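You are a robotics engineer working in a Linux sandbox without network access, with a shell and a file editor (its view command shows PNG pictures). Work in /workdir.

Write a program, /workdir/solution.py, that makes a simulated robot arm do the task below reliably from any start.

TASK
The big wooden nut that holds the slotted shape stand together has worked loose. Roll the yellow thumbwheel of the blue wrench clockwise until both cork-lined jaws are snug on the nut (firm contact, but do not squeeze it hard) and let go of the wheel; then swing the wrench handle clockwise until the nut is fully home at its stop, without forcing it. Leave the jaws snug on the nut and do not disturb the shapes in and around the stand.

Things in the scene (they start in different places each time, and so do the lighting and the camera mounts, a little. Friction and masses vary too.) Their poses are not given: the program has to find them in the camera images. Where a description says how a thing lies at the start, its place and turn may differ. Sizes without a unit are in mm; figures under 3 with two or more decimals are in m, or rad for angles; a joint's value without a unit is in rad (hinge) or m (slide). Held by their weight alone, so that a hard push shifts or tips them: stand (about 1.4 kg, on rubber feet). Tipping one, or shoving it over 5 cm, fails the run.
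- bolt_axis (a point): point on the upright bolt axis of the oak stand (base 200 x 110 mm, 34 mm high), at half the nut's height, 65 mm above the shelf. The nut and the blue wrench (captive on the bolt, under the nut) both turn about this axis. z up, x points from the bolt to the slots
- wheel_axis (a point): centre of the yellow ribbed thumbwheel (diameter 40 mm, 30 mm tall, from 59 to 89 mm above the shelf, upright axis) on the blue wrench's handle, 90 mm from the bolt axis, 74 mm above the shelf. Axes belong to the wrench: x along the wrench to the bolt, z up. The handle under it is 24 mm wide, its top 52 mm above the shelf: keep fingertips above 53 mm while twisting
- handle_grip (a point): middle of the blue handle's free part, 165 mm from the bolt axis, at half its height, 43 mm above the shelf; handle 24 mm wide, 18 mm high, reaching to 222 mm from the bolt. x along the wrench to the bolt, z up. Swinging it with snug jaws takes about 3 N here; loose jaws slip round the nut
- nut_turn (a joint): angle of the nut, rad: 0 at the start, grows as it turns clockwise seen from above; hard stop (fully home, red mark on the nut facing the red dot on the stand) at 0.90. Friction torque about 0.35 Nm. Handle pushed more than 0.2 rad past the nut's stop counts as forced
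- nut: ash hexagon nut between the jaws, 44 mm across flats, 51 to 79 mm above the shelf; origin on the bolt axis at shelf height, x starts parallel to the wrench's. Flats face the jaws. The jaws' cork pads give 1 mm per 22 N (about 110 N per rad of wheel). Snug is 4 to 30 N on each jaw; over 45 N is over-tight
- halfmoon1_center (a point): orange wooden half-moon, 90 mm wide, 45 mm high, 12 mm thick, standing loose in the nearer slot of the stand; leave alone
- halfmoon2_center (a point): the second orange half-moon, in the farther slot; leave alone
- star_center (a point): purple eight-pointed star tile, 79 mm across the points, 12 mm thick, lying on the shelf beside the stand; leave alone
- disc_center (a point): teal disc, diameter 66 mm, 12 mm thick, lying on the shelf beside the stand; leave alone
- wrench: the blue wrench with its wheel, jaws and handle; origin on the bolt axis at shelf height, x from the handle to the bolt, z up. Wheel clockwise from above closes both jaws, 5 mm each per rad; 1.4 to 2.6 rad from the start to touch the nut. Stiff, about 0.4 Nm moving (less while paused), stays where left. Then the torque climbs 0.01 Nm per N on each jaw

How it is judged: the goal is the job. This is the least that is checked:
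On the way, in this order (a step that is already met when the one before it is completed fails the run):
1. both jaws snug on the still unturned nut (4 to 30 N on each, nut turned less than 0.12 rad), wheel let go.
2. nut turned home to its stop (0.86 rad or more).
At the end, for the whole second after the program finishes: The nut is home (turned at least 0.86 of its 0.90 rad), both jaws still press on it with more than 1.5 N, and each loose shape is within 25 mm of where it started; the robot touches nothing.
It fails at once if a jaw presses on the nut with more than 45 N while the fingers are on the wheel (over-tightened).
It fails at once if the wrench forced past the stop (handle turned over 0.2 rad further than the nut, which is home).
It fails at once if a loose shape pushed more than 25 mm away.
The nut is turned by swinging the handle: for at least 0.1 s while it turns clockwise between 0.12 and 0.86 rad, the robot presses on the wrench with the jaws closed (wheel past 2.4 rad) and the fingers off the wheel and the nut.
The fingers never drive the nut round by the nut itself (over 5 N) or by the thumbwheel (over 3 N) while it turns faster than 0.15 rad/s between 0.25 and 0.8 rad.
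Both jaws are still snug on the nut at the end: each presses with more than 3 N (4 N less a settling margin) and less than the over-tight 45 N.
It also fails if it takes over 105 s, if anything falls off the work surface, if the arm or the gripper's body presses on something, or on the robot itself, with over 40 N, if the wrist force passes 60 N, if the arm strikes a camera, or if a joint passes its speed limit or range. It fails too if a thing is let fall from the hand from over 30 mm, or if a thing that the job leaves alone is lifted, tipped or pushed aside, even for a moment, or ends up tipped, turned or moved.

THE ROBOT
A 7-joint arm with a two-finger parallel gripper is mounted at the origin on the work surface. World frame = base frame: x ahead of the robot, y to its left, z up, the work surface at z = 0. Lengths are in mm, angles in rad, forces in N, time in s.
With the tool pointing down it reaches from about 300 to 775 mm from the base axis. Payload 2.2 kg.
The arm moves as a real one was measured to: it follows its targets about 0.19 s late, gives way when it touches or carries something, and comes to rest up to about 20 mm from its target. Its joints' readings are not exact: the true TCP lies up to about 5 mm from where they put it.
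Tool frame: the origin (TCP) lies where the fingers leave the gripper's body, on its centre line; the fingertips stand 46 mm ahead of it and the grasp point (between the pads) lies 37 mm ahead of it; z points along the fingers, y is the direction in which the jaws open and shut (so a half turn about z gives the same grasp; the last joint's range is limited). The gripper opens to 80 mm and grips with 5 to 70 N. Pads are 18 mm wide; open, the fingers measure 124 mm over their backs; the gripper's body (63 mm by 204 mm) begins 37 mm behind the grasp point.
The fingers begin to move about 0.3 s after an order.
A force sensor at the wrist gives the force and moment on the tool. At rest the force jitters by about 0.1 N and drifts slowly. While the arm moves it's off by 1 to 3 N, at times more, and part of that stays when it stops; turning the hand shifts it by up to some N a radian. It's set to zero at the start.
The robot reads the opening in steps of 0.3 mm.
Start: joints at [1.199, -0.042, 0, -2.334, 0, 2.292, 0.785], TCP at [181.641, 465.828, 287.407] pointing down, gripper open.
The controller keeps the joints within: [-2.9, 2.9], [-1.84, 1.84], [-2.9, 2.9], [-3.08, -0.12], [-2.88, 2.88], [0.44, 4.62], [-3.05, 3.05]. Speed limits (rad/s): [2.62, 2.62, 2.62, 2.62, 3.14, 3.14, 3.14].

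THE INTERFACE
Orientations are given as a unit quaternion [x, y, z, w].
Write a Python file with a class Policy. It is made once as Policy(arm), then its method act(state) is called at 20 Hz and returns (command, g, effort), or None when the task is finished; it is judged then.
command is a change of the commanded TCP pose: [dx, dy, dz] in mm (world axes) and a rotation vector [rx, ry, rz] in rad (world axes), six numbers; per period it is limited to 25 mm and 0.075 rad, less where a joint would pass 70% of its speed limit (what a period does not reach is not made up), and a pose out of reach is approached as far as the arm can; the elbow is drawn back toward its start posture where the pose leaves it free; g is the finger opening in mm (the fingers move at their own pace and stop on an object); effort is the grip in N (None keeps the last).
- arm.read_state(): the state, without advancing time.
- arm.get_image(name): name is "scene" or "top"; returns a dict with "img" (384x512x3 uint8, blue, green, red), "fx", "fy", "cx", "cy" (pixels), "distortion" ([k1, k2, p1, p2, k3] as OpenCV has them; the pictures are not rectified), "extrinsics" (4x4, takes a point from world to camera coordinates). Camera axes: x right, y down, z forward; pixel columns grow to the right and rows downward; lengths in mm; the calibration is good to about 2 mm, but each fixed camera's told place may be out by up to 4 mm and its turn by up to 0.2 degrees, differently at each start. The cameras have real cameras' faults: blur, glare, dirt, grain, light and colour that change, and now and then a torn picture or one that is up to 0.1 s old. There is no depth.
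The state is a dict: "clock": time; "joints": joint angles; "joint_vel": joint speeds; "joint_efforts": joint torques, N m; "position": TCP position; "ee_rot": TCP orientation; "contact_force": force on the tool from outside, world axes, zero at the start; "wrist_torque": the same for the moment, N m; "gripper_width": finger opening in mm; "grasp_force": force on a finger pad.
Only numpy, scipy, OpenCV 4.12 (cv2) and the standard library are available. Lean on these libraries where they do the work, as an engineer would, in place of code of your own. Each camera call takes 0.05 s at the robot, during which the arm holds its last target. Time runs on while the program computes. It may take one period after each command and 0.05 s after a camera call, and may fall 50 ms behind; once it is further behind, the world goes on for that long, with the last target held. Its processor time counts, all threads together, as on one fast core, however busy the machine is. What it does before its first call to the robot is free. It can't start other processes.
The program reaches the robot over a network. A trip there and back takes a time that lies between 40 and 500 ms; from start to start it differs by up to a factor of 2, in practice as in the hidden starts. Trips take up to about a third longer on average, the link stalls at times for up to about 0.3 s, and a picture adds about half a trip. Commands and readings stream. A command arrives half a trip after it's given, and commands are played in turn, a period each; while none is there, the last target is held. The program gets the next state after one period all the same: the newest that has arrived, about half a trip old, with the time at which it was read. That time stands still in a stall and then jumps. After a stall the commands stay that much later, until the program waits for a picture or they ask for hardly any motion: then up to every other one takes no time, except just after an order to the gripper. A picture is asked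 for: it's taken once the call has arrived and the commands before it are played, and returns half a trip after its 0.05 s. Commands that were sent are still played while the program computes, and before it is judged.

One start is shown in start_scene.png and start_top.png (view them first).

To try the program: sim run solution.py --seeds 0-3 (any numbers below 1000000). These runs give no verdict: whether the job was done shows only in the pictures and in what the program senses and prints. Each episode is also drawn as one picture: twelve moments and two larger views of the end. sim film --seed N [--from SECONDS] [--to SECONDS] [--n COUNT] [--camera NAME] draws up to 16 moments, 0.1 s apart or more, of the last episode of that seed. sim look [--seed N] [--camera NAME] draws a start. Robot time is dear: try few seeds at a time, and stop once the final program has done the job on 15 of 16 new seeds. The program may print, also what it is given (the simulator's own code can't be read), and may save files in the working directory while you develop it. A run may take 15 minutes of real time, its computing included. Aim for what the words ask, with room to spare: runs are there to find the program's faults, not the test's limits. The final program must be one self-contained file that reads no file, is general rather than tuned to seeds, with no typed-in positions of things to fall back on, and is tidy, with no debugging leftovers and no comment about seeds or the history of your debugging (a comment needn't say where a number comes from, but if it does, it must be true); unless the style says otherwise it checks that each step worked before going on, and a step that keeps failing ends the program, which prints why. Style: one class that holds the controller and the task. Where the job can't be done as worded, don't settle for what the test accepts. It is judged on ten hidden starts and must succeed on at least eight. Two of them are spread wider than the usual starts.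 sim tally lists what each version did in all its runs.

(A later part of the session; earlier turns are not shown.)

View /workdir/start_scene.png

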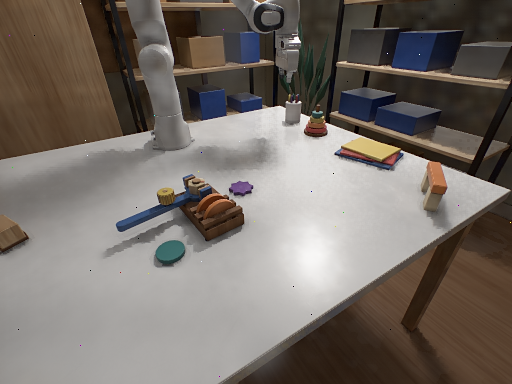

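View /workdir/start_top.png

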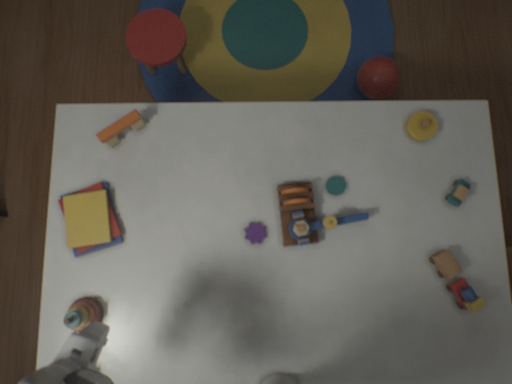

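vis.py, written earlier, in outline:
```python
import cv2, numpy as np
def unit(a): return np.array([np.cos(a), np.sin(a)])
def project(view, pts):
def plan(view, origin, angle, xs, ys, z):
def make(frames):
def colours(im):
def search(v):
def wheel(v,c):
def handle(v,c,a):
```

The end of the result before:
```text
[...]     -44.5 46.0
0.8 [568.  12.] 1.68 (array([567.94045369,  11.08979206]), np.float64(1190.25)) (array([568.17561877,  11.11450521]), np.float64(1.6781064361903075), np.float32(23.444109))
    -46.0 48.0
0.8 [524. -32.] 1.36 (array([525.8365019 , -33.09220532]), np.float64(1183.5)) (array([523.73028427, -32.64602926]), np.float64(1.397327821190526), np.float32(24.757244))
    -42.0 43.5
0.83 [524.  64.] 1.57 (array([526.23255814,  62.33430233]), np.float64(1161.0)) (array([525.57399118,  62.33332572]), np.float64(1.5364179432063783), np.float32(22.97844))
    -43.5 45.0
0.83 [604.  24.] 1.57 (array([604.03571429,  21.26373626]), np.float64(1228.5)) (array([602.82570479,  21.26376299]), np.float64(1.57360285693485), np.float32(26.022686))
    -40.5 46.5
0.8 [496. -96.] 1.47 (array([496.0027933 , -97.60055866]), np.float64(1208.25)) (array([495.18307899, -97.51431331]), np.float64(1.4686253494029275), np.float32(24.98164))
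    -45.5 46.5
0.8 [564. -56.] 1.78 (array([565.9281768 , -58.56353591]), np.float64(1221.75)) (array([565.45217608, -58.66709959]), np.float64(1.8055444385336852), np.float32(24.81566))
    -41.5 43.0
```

```bash
cd /workdir; cat vis.py > exp1.py; cat >> exp1.py <<'E'
import pickle,os
from scipy.spatial.transform import Rotation as R
def down(yaw): return R.from_euler('z',yaw)*R.from_euler('x',np.pi)
class Policy:
    def __init__(s,arm):
        s.arm=arm; s.g=80.; s.e=5.; s.log=[]; s.pics=[]; s.tag=''; s.gen=s.task()
    def act(s,st):
        s.st=st
        try: c=next(s.gen)
        except StopIteration:
            pickle.dump((s.log,s.pics),open(f'data/run{len(os.listdir("data"))}.pkl','wb')); return None
        s.log.append(dict(st,cp=s.cp.copy(),cy=s.cy,g=s.g,tag=s.tag,yaw=s.yaw()))
        return c,s.g,s.e
    def yaw(s):
        m=R.from_quat(s.st['ee_rot']).as_matrix(); a=np.arctan2(m[1,0],m[0,0])
        return s.cy+(a-s.cy+np.pi)%(2*np.pi)-np.pi
    def step(s,d=np.zeros(3),dy=0.,tilt=(0,0)):
        s.cp=s.cp+d; s.cy+=dy
        return np.r_[d,tilt,dy]
    def wait(s,t):
        for _ in range(int(t*20)): yield s.step()
    def glide(s,d,dy,T):
        n=int(T*20); u=np.linspace(0,1,n+1); w=np.diff(u*u*(3-2*u))
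        for k in w: yield s.step(np.asarray(d,float)*k,dy*k)
    def goto(s,p,yaw,T,n=2):
        yield from s.glide(p-s.st['position'],yaw-s.yaw(),T)
        for i in range(n+1):
            yield from s.wait(1.0)
            e=p-s.st['position']; r=(down(yaw)*R.from_quat(s.st['ee_rot']).inv()).as_rotvec()
            print(s.tag,round(s.st['clock'],1),e.round(1),r.round(3),s.st['contact_force'].round(1))
            if i<n:
                for _ in range(4): yield s.step(e/4,r[2]/4,r[:2]/4)
    def snap(s,n=1):
        f={k:[s.arm.get_image(k) for _ in range(n)] for k in('top','scene')}
        s.pics.append((s.tag,f)); s.st=s.arm.read_state(); return f
    def task(s):
        s.cp=s.st['position'].copy(); s.cy=1.2; s.cy=s.yaw()
        f=s.snap(3); t=make(f['top']); sc=make(f['scene'])
        m,c,a=search(t); w,_=wheel(t,c); _,a,_=handle(t,w,a); w2,_=wheel(sc,c)
        print('top',w,a,'scene',w2)
        w=.75*w+.25*w2
        s.tag='above'; yield from s.goto(np.r_[w,170],a-np.pi/2,3.5)
        s.g=66; s.snap()
        s.tag='down'; yield from s.goto(np.r_[w,110],a-np.pi/2,1.5,1)
        s.tag='touch1'; s.g=30; yield from s.wait(2); s.snap()
        s.tag='stiff'
        yield from s.glide(np.r_[3*unit(a),0],0,1); yield from s.wait(.7)
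        yield from s.glide(np.r_[-6*unit(a),0],0,2); yield from s.wait(.7)
        yield from s.glide(np.r_[3*unit(a),0],0,1); yield from s.wait(.7)
        s.tag='open'; s.g=66; yield from s.wait(1.2)
        s.tag='turn'; yield from s.goto(np.r_[w,110],a,2,1)
        s.tag='touch2'; s.g=30; yield from s.wait(1.5); s.snap()
        s.tag='grip'; s.e=50; yield from s.wait(1)
        s.tag='roll'; T=[]
        for i in range(80):
            yield s.step(dy=-.015); T.append(s.st['wrist_torque'][2])
        base=np.mean(T[-20:]); s.tag='slow'
        for i in range(280):
            yield s.step(dy=-.006); T.append(s.st['wrist_torque'][2])
            if np.mean(T[-4:])>base+.17: break
        s.tag='hold'; yield from s.wait(1.5); s.snap()
        s.tag='release'; s.g=66; yield from s.wait(1.5)
        s.tag='up'; yield from s.glide([0,0,60],0,1);yield from s.wait(.8); s.snap()
        b=w+90*unit(a); s.g=50
        s.tag='over'; yield from s.goto(np.r_[b-175*unit(a),170],a,2.5,1)
        s.tag='down2'; yield from s.goto(np.r_[b-175*unit(a),82],a,1.5,1)
        s.tag='swing'; ph=a
        for i in range(225):
            d=175*(unit(ph)-unit(ph-.005)); ph-=.005
            yield s.step(np.r_[d,0],-.005)
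        s.tag='hold2'; yield from s.wait(1.5); s.snap()
        s.tag='back'; s.g=70; yield from s.wait(1.2)
        yield from s.glide([0,0,100],0,1); yield from s.glide([-100,-150,50],0,1.5); yield from s.wait(1); s.snap(3)
E
sim run exp1.py --seeds 0; ls data pics
```

```text
seed 0: ran (83.48 s, 0.42 s of it while the program computed)
  peaks (forces smoothed over 0.04 s; joint_speed as a share of its limit): {'wrist_N': 8.72, 'joint_speed': 0.48}
  printed:
    top [635.84488735 -21.83795494] 1.3745535872456736 scene [620.69395466 -19.63602015]
    above 6.2 [ 3.9 -0.7  3.8] [-0.001  0.014 -0.015] [ 3.6 -4.4 -0.1]
    above 7.4 [-0.1 -0.2 -0.1] [-0.002  0.001 -0.   ] [ 3.3 -4.3 -0.1]
    above 8.6 [-0.5  0.   0.7] [-0.001 -0.001  0.   ] [ 3.7 -4.3  0. ]
    down 11.6 [ 3.7  0.1 -4.3] [-0.    -0.028  0.   ] [ 3.3 -4.5 -0.5]
    down 12.8 [-0.3  0.1  0.3] [ 0.001 -0.001  0.   ] [ 3.4 -4.2  0.1]
    turn 25.6 [-0.6  0.3  0.7] [-0.009  0.004  0.031] [-0.7  0.1  0.2]
    turn 26.8 [-1.4 -0.3  2.5] [-0.001  0.    -0.001] [-0.9 -0.3 -0. ]
    over 57.4 [-4.6  1.1  1.3] [-0.004  0.01   0.153] [-0.2  0.6  0.4]
    over 58.6 [-0.2  0.1  0.1] [ 0.004  0.001 -0.   ] [-0.7  0.6  0.3]
    down2 61.1 [12.6 -1.8 -9. ] [ 0.003 -0.024 -0.001] [-0.2 -0.2  0.2]
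    down2 62.3 [ 1.3 -0.3 -0.1] [-0.001 -0.001 -0.   ] [-0.7  0.6  0.3]
seed 0 drawn, picture: /workdir/pics/film_2_0.png
1 run
data:
cap0.pkl
run1.pkl

pics:
film_2_0.png
look_1.png
look_10.png
look_11.png
look_12.png
look_13.png
look_14.png
look_15.png
look_16.png
look_2.png
look_3.png
look_4.png
look_5.png
look_6.png
look_7.png
look_8.png
look_9.png
```

```bash
cd /workdir; cat > plot.py <<'E'
import pickle,sys,numpy as np,cv2
def draw(panels,t,tags,out='z.png',W=1600,H=190):
    ims=[]
    cols=[(0,0,220),(0,150,0),(220,0,0),(0,0,0),(200,0,200)]
    for name,Y in panels:
        Y=np.asarray(Y,float).reshape(len(t),-1); im=np.full((H,W,3),255,np.uint8)
        lo,hi=np.nanmin(Y),np.nanmax(Y); hi+=1e-6
        X=60+(t-t[0])/(t[-1]-t[0])*(W-70); f=lambda y:H-8-(y-lo)/(hi-lo)*(H-24)
        st=10**np.floor(np.log10((hi-lo)/3)); st*=[1,2,5][int((hi-lo)/st>8)+int((hi-lo)/st>16)]
        for y in np.arange(np.ceil(lo/st),np.floor(hi/st)+1)*st:
            cv2.line(im,(60,int(f(y))),(W,int(f(y))),(225,)*3);cv2.putText(im,f'{y:.4g}',(2,int(f(y))+4),0,.4,(0,0,0))
        for i in range(len(t)):
            if i==0 or tags[i]!=tags[i-1]:
                cv2.line(im,(int(X[i]),0),(int(X[i]),H),(200,)*3)
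                if not ims: cv2.putText(im,f'{tags[i]} {t[i]:.0f}',(int(X[i]),24+12*(i%4)),0,.4,(0,0,0))
        for k in range(Y.shape[1]): cv2.polylines(im,[np.c_[X,f(Y[:,k])].astype(np.int32)],False,cols[k],1,cv2.LINE_AA)
        cv2.putText(im,name,(70,11),0,.45,(0,0,0)); im[-1]=0; ims.append(im)
    cv2.imwrite(out,np.vstack(ims))
if __name__=='__main__':
    log=pickle.load(open(sys.argv[1],'rb'))[0]
    a,b=map(float,sys.argv[2:4]); log=[l for l in log if a<=l['clock']<=b]
    A=lambda k:np.array([l[k] for l in log])
    P=A('position')
    draw([('F',A('contact_force')),('Mxy',A('wrist_torque')[:,:2]),('Mz',A('wrist_torque')[:,2]),('cmd-pos',A('cp')-P),('pos',np.clip(P-P[len(P)//3],-15,15)),('cy-yaw',A('cy')-A('yaw')),('tau7',A('joint_efforts')[:,6]),('width,grip',np.c_[A('gripper_width'),A('grasp_force')])],A('clock'),A('tag'),*sys.argv[4:5])
E
python3 plot.py data/run1.pkl 10 54 z.png;python3 plot.py data/run1.pkl 60 80 z2.png
```

View /workdir/pics/film_2_0.png

View /workdir/z.png

View /workdir/z2.png

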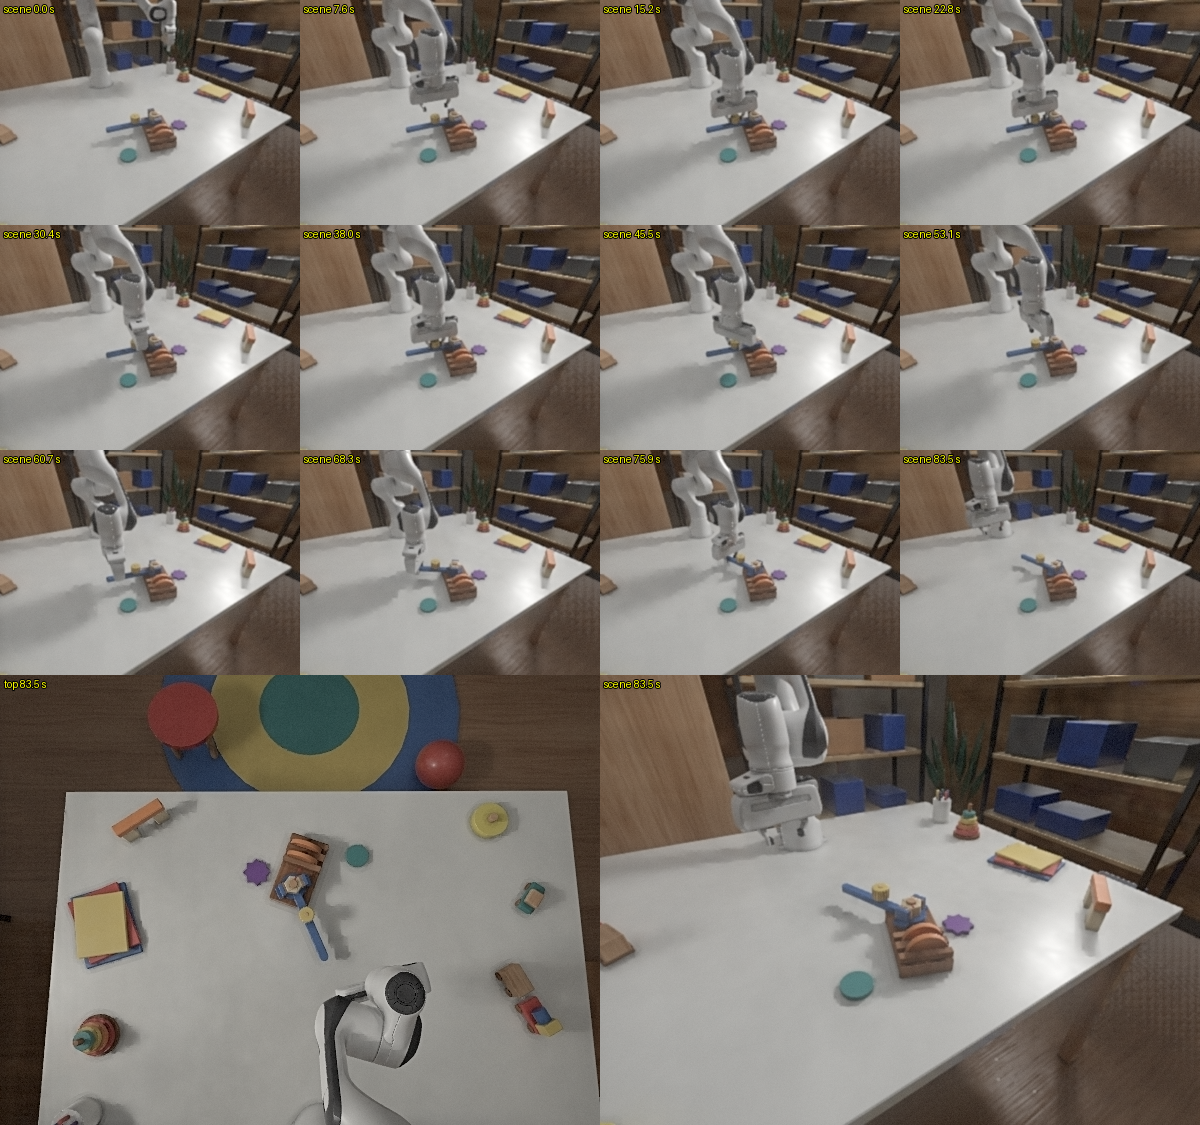

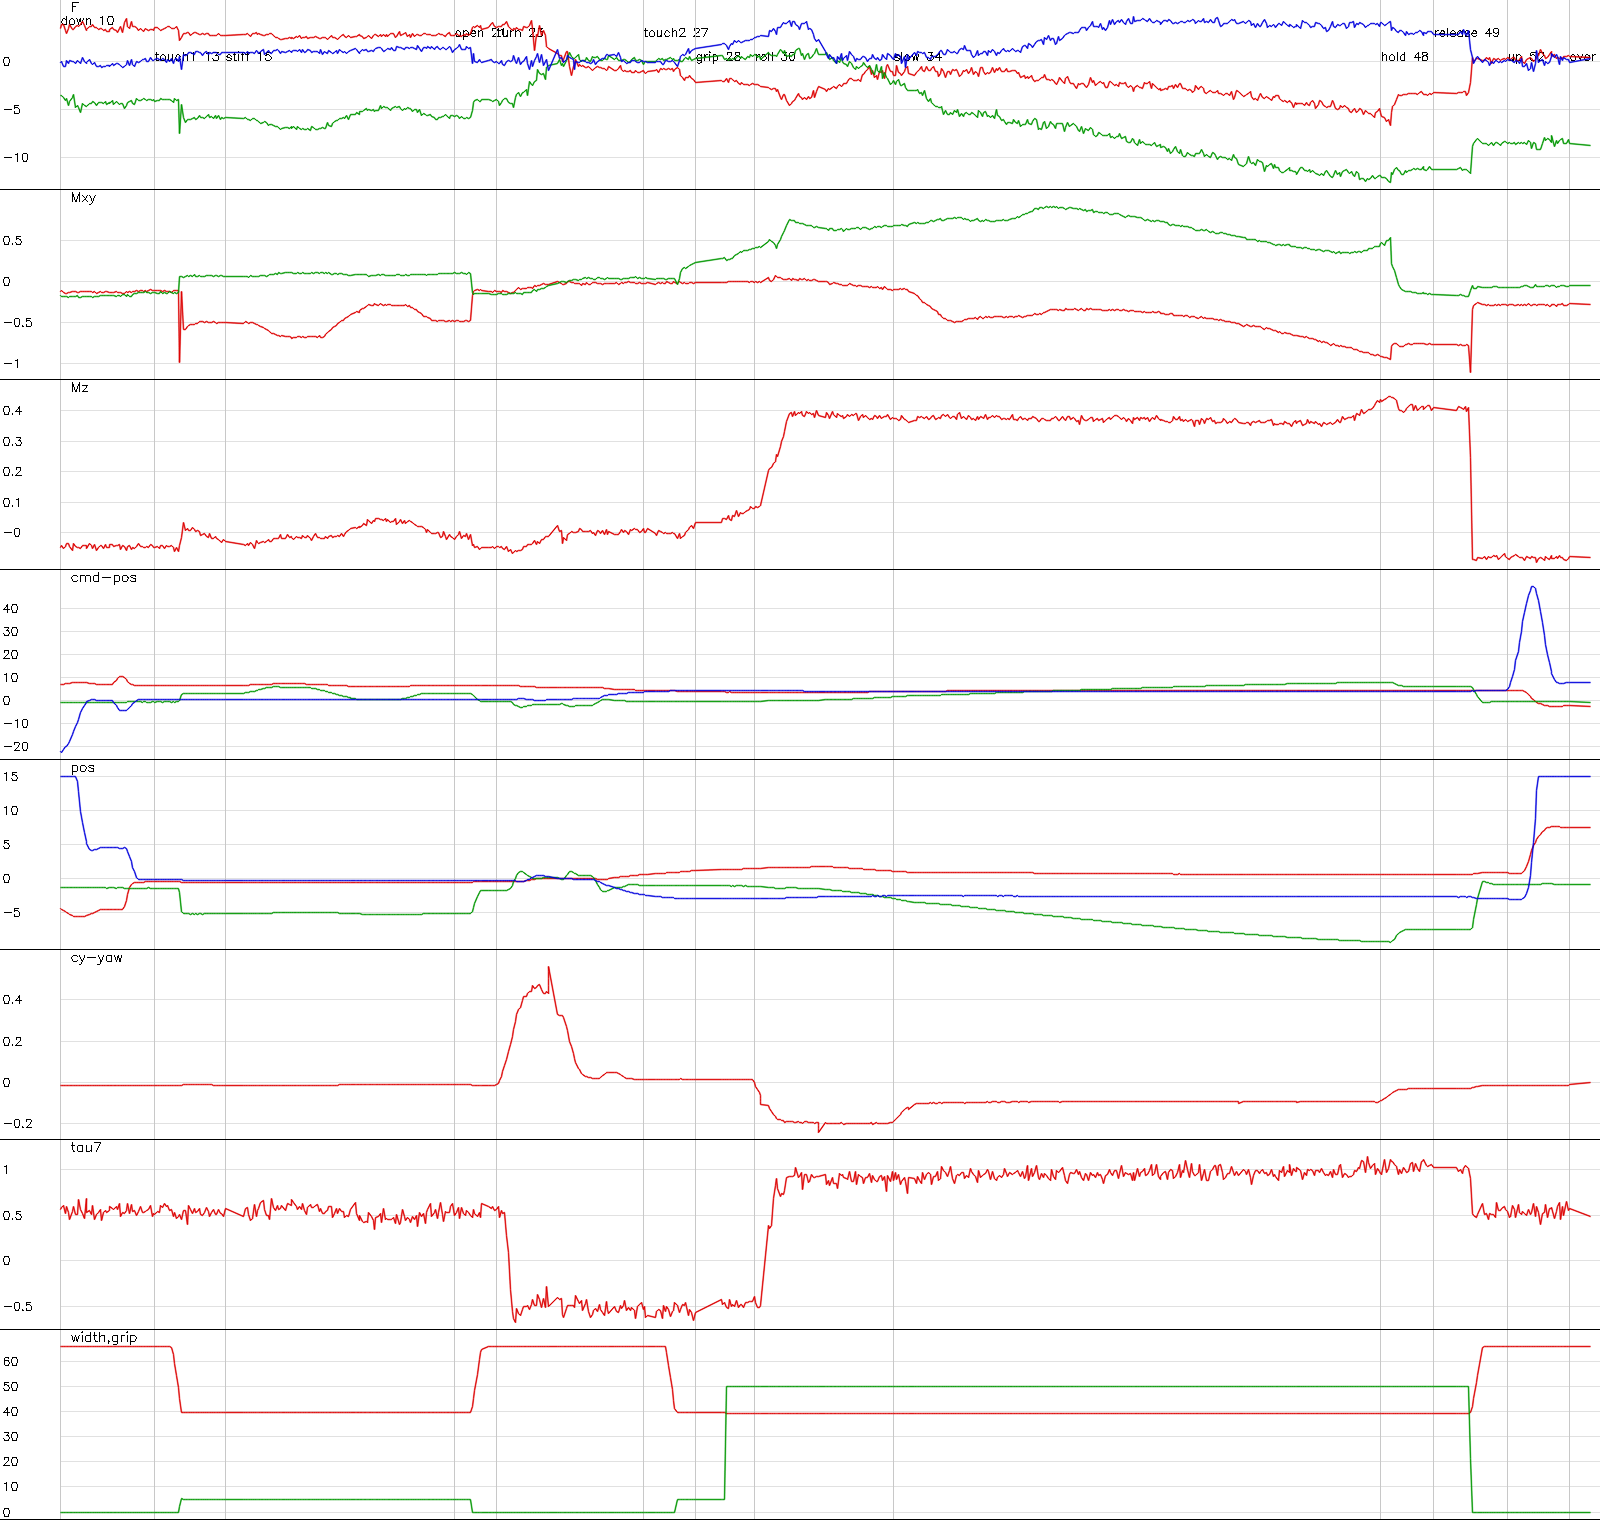

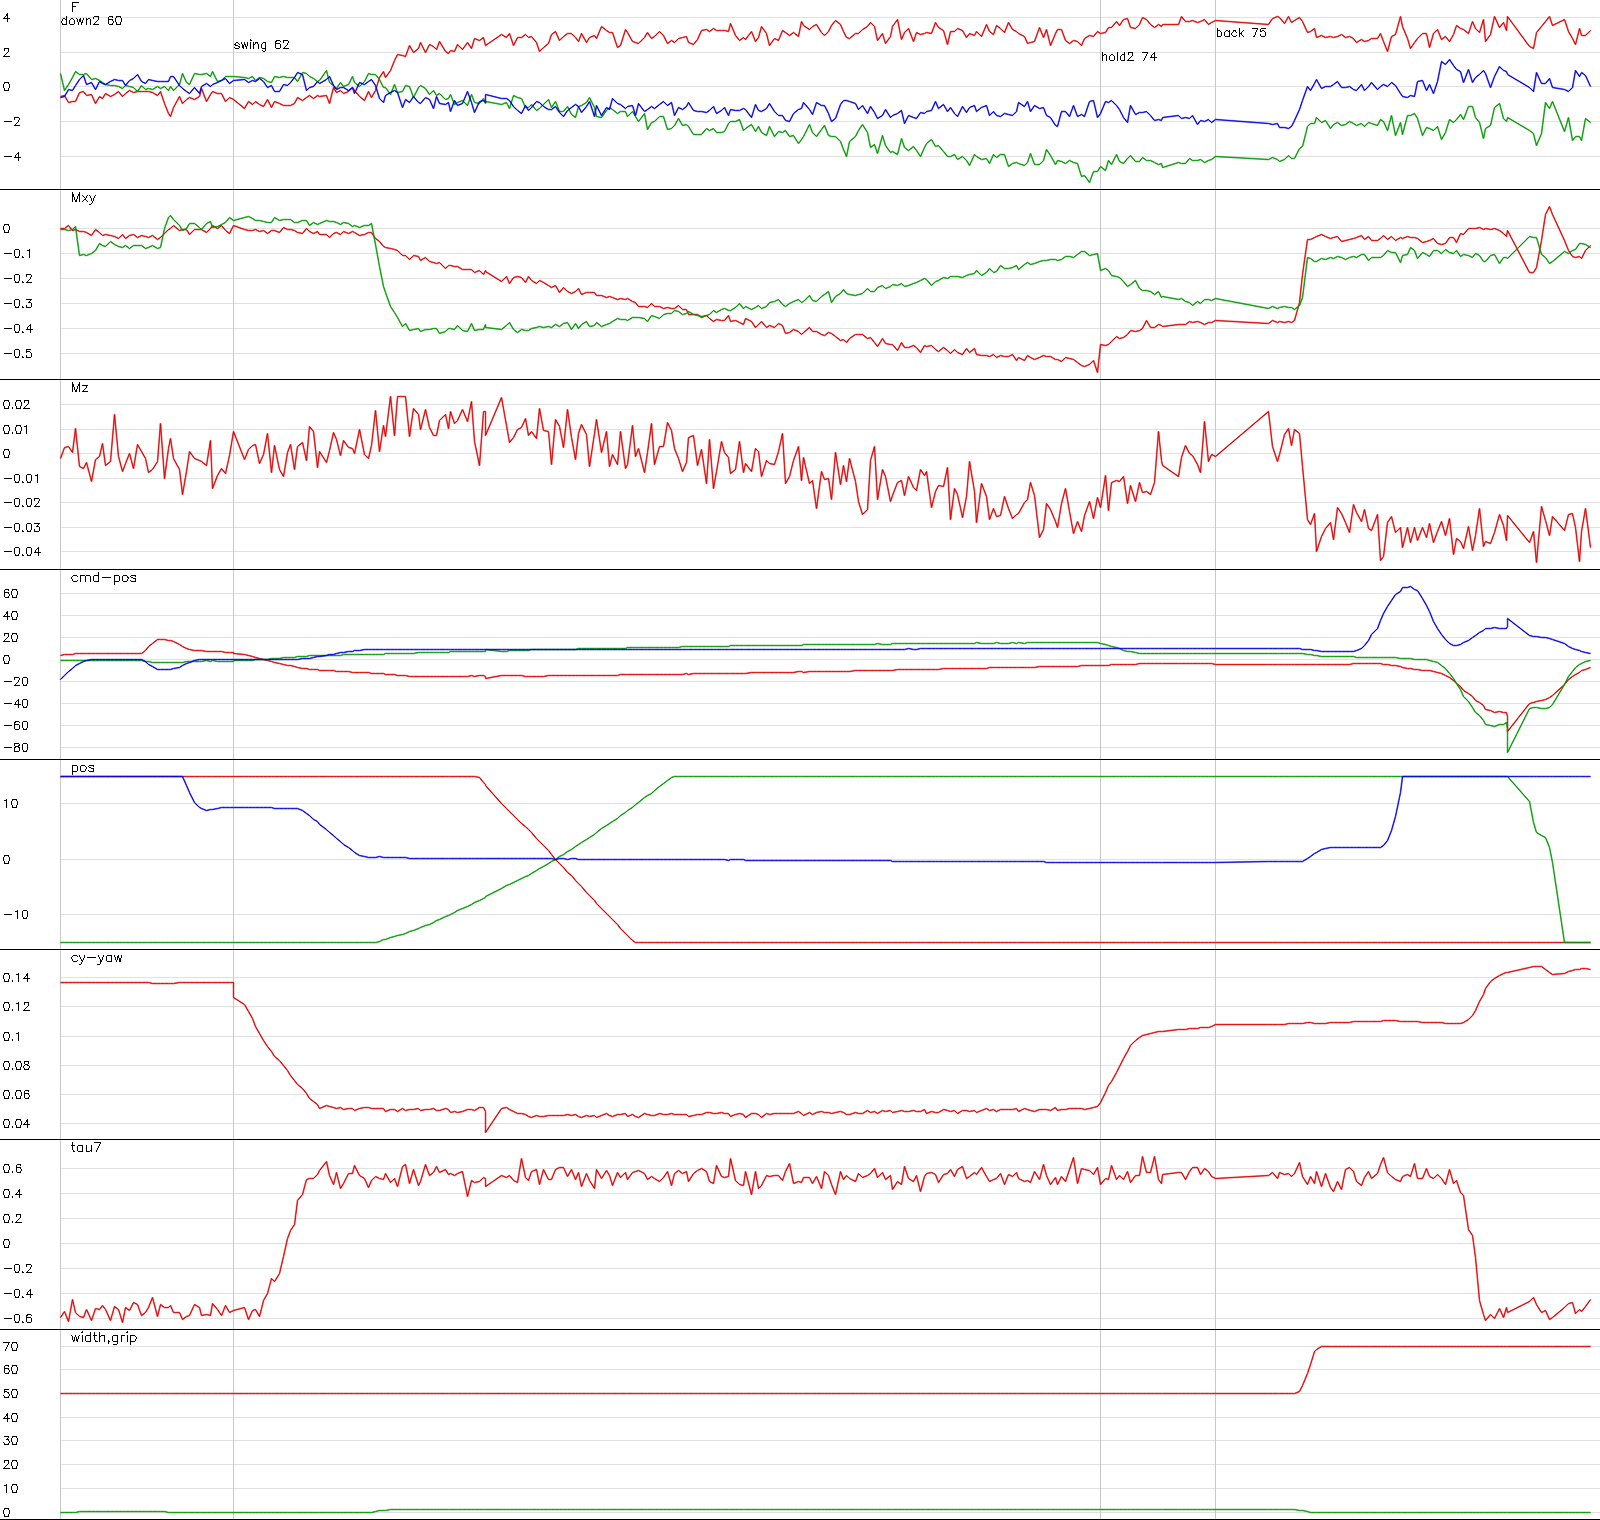

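```bash
cd /workdir; cat > a1.py <<'E'
from vis import *
import pickle,sys
from plot import draw
from scipy.spatial.transform import Rotation as R
log,pics=pickle.load(open('data/run1.pkl','rb'))
np.set_printoptions(precision=3,suppress=True,linewidth=200)
y0=[l for l in log if l['tag']=='grip'][-1]['yaw']
for l in log[::4]:
    if 45<l['clock']<51 or 63<l['clock']<65.5 or 72<l['clock']<77: print(l['tag'],round(l['clock'],2),round(y0-l['yaw'],3),l['position'],l['wrist_torque'],round(l['grasp_force'],3),l['gripper_width'],(R.from_quat(l['ee_rot']).apply([0,0,1]))[:2])
ims=[]
c=np.array([635.8,-21.8]);a=1.374
for tag,f in pics:
    s=make(f['scene']);t=make(f['top'])
    if tag in('','back'):
        m,c1,a1=search(t);w,_=wheel(t,c1);h=handle(t,w,a1);print(tag,w,h,w+90*unit(h[1]),handle(s,wheel(s,c1)[0],a1))
        ys,p=jaws(t,w,h[1]);print(ys[:70][p[:70].argmax()],ys[-70:][p[-70:].argmax()])
        g=np.arange(-70,70,.35);T=plan(t,w+90*unit(h[1]),h[1],g,g,79)[::-1];ims.append(cv2.resize(T*200,(520,400)))
    elif tag!='hold2': print(tag,handle(s,np.array([620.7,-19.6]),a))
    ims.append(cv2.resize(s['img'][150:250,170:300]*200,None,fx=4,fy=4,interpolation=cv2.INTER_CUBIC))
while len(ims)%3: ims.append(ims[0]*0)
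cv2.imwrite('z.png',np.vstack([np.hstack(ims[k:k+3]) for k in range(0,len(ims),3)]))
E
python3 a1.py
```

View /workdir/z.png

```text
slow 45.17 2.446 [633.469 -28.463 107.203] [-0.637  0.451  0.354] 50.007 39.168 [-0.001 -0.007]
slow 45.35 2.467 [633.459 -28.525 107.204] [-0.634  0.443  0.357] 50.007 39.168 [-0.001 -0.007]
slow 45.55 2.491 [633.45  -28.6   107.196] [-0.661  0.419  0.358] 50.009 39.168 [-0.001 -0.007]
slow 45.78 2.519 [633.458 -28.661 107.217] [-0.682  0.409  0.355] 50.009 39.168 [-0.001 -0.007]
slow 45.95 2.539 [633.459 -28.721 107.22 ] [-0.693  0.395  0.363] 50.01 39.168 [-0.001 -0.007]
slow 46.17 2.566 [633.452 -28.801 107.218] [-0.732  0.385  0.356] 50.01 39.168 [-0.001 -0.007]
slow 46.37 2.589 [633.447 -28.842 107.21 ] [-0.743  0.374  0.359] 50.011 39.168 [-0.002 -0.008]
slow 46.58 2.615 [633.448 -28.892 107.216] [-0.77   0.353  0.353] 50.012 39.168 [-0.002 -0.008]
slow 46.77 2.638 [633.439 -28.942 107.214] [-0.792  0.36   0.362] 50.012 39.168 [-0.002 -0.008]
slow 46.98 2.661 [633.449 -28.999 107.232] [-0.805  0.35   0.373] 50.013 39.168 [-0.002 -0.008]
slow 47.17 2.685 [633.436 -29.042 107.212] [-0.827  0.352  0.385] 50.013 39.168 [-0.002 -0.008]
slow 47.37 2.707 [633.439 -29.068 107.223] [-0.86   0.365  0.384] 50.014 39.168 [-0.002 -0.009]
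slow 47.58 2.732 [633.437 -29.119 107.222] [-0.873  0.375  0.399] 50.014 39.168 [-0.002 -0.009]
slow 47.77 2.755 [633.437 -29.155 107.222] [-0.9    0.429  0.416] 50.014 39.168 [-0.002 -0.009]
hold 47.97 2.778 [633.432 -29.184 107.224] [-0.913  0.463  0.434] 50.014 39.168 [-0.002 -0.009]
hold 48.18 2.803 [633.437 -29.229 107.23 ] [-0.936  0.506  0.447] 50.014 39.168 [-0.002 -0.01 ]
hold 48.35 2.822 [633.457 -28.811 107.227] [-0.754  0.129  0.44 ] 50.015 39.168 [-0.002 -0.009]
hold 48.58 2.834 [633.49  -27.655 107.197] [-0.797 -0.093  0.4  ] 50.015 39.168 [-0.002 -0.009]
hold 48.77 2.835 [633.494 -27.413 107.198] [-0.763 -0.12   0.412] 50.017 39.168 [-0.002 -0.01 ]
hold 48.98 2.836 [633.494 -27.409 107.199] [-0.76  -0.138  0.415] 50.018 39.168 [-0.002 -0.01 ]
hold 49.18 2.836 [633.486 -27.418 107.193] [-0.76  -0.139  0.413] 50.018 39.168 [-0.002 -0.01 ]
hold 49.37 2.836 [633.481 -27.42  107.186] [-0.762 -0.152  0.416] 50.019 39.168 [-0.002 -0.009]
release 50.2 2.836 [633.464 -27.436 107.169] [-0.778 -0.174  0.414] 50.02 39.168 [-0.002 -0.009]
release 50.39 2.836 [633.468 -27.428 107.181] [-0.777 -0.183  0.413] 50.02 39.168 [-0.002 -0.009]
release 50.6 2.841 [633.44  -27.142 107.063] [-0.348 -0.047 -0.087] 0.0 41.922000000000004 [-0.002 -0.009]
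release 50.73 2.849 [633.63  -22.898 106.982] [-0.263 -0.066 -0.081] 0.0 54.162 [-0.002 -0.005]
swing 63.12 0.019 [ 614.014 -104.842   81.857] [-0.017  0.024  0.003] 0.0 49.878 [-0.001  0.005]
swing 63.33 0.027 [ 612.209 -104.727   80.027] [-0.018  0.023  0.009] 0.0 49.878 [-0.     0.006]
swing 63.52 0.044 [ 609.827 -104.134   77.626] [-0.036  0.029  0.001] 0.0 49.878 [-0.     0.006]
swing 63.72 0.062 [ 607.702 -103.241   75.46 ] [-0.013  0.026  0.006] 0.0 49.878 [-0.     0.006]
swing 63.92 0.083 [ 605.251 -102.263   73.478] [-0.027  0.003  0.01 ] 0.0 49.878 [-0.     0.006]
swing 64.12 0.103 [ 602.336 -101.232   73.131] [-0.04  -0.065  0.017] 0.259 49.878 [-0.     0.005]
swing 64.33 0.122 [ 600.419 -100.402   73.075] [-0.077 -0.311  0.024] 0.876 49.878 [0.003 0.004]
swing 64.52 0.141 [598.548 -99.58   73.009] [-0.105 -0.377  0.023] 1.09 49.878 [0.006 0.003]
swing 64.72 0.161 [595.8   -98.529  72.971] [-0.128 -0.409  0.01 ] 1.122 49.878 [0.007 0.003]
swing 64.92 0.181 [592.634 -97.348  72.945] [-0.14  -0.4    0.007] 1.124 49.878 [0.007 0.002]
swing 65.1 0.199 [589.676 -96.191  72.934] [-0.149 -0.397  0.017] 1.125 49.878 [0.006 0.002]
swing 65.33 0.222 [586.041 -94.684  72.915] [-0.165 -0.411  0.013] 1.126 49.878 [0.006 0.001]
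swing 72.12 0.901 [500.935 -15.559  72.342] [-0.511 -0.161 -0.027] 1.158 49.878 [-0.008 -0.012]
swing 72.33 0.922 [499.339 -12.399  72.326] [-0.51  -0.161 -0.018] 1.159 49.878 [-0.008 -0.012]
swing 72.51 0.94 [497.911  -9.488  72.301] [-0.515 -0.163 -0.024] 1.16 49.878 [-0.009 -0.012]
swing 72.71 0.96 [496.433  -6.248  72.288] [-0.521 -0.141 -0.017] 1.16 49.878 [-0.009 -0.012]
swing 72.92 0.981 [494.961  -2.875  72.265] [-0.51  -0.122 -0.023] 1.161 49.878 [-0.01  -0.013]
swing 73.12 1.001 [493.601   0.427  72.24 ] [-0.515 -0.11  -0.014] 1.162 49.878 [-0.01  -0.013]
swing 73.33 1.023 [492.266   3.88   72.216] [-0.544 -0.09  -0.032] 1.163 49.878 [-0.011 -0.013]
swing 73.53 1.044 [491.02    7.356  72.209] [-0.572 -0.099 -0.018] 1.227 49.878 [-0.012 -0.013]
hold2 73.72 1.061 [490.454  10.933  72.209] [-0.45  -0.187 -0.012] 1.093 49.878 [-0.011 -0.013]
hold2 73.92 1.082 [489.856  14.94   72.205] [-0.422 -0.23  -0.02 ] 1.081 49.878 [-0.01  -0.013]
hold2 74.12 1.092 [489.486  17.217  72.203] [-0.4   -0.247 -0.016] 1.057 49.878 [-0.01  -0.013]
hold2 74.33 1.095 [489.542  17.277  72.242] [-0.384 -0.251  0.009] 1.026 49.878 [-0.01  -0.013]
hold2 74.38 1.095 [489.547  17.291  72.242] [-0.389 -0.27  -0.005] 1.018 49.878 [-0.01  -0.013]
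hold2 74.73 1.097 [489.578  17.292  72.262] [-0.369 -0.295 -0.   ] 1.044 49.878 [-0.01  -0.013]
hold2 74.92 1.098 [489.598  17.294  72.269] [-0.382 -0.281  0.013] 1.045 49.878 [-0.01  -0.013]
back 75.77 1.1 [489.642  17.288  72.294] [-0.379 -0.317  0.017] 1.079 49.878 [-0.009 -0.013]
back 75.97 1.1 [489.642  17.286  72.293] [-0.373 -0.311  0.008] 1.08 49.878 [-0.009 -0.013]
back 76.17 1.101 [489.647  17.283  72.299] [-0.294 -0.306  0.008] 0.831 50.796 [-0.009 -0.013]
back 76.37 1.101 [490.054  18.944  73.791] [-0.034 -0.133 -0.024] 0.0 67.626 [-0.006 -0.012]
back 76.57 1.101 [489.843  20.15   74.917] [-0.04  -0.114 -0.028] 0.0 70.074 [-0.005 -0.011]
back 76.77 1.102 [489.628  20.201  74.928] [-0.046 -0.122 -0.028] 0.0 70.074 [-0.005 -0.011]
back 76.97 1.102 [489.567  20.434  74.901] [-0.029 -0.102 -0.028] 0.0 70.074 [-0.005 -0.011]
 [635.845 -21.838] (array([634.667, -21.588]), np.float64(1.3745535872456736), np.float32(25.454346)) [653.394  66.435] (array([622.208, -19.958]), np.float64(1.3701586471653922), np.float32(42.21987))
-46.5 49.0
above (array([622.338, -19.927]), np.float64(1.3693779936750656), np.float32(42.043083))
touch1 (array([622.35 , -19.929]), np.float64(1.3766361826536702), np.float32(41.07167))
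touch2 (array([623.378, -20.134]), np.float64(1.373001028735431), np.float32(40.77139))
hold (array([621.204, -19.702]), np.float64(1.3548673253436916), np.float32(41.17784))
up (array([621.669, -19.793]), np.float64(1.3562167293975524), np.float32(42.11989))
back [566.657  28.775] (array([564.23 ,  34.226]), np.float64(0.39760307441268544), np.float32(23.335285)) [649.637  63.624] (array([558.375,  38.944]), np.float64(0.3856860291869029), np.float32(38.22408))
-30.0 41.0
[ WARN:0@1.579] global loadsave.cpp:1063 imwrite_ Unsupported depth image for selected encoder is fallbacked to CV_8U.
```

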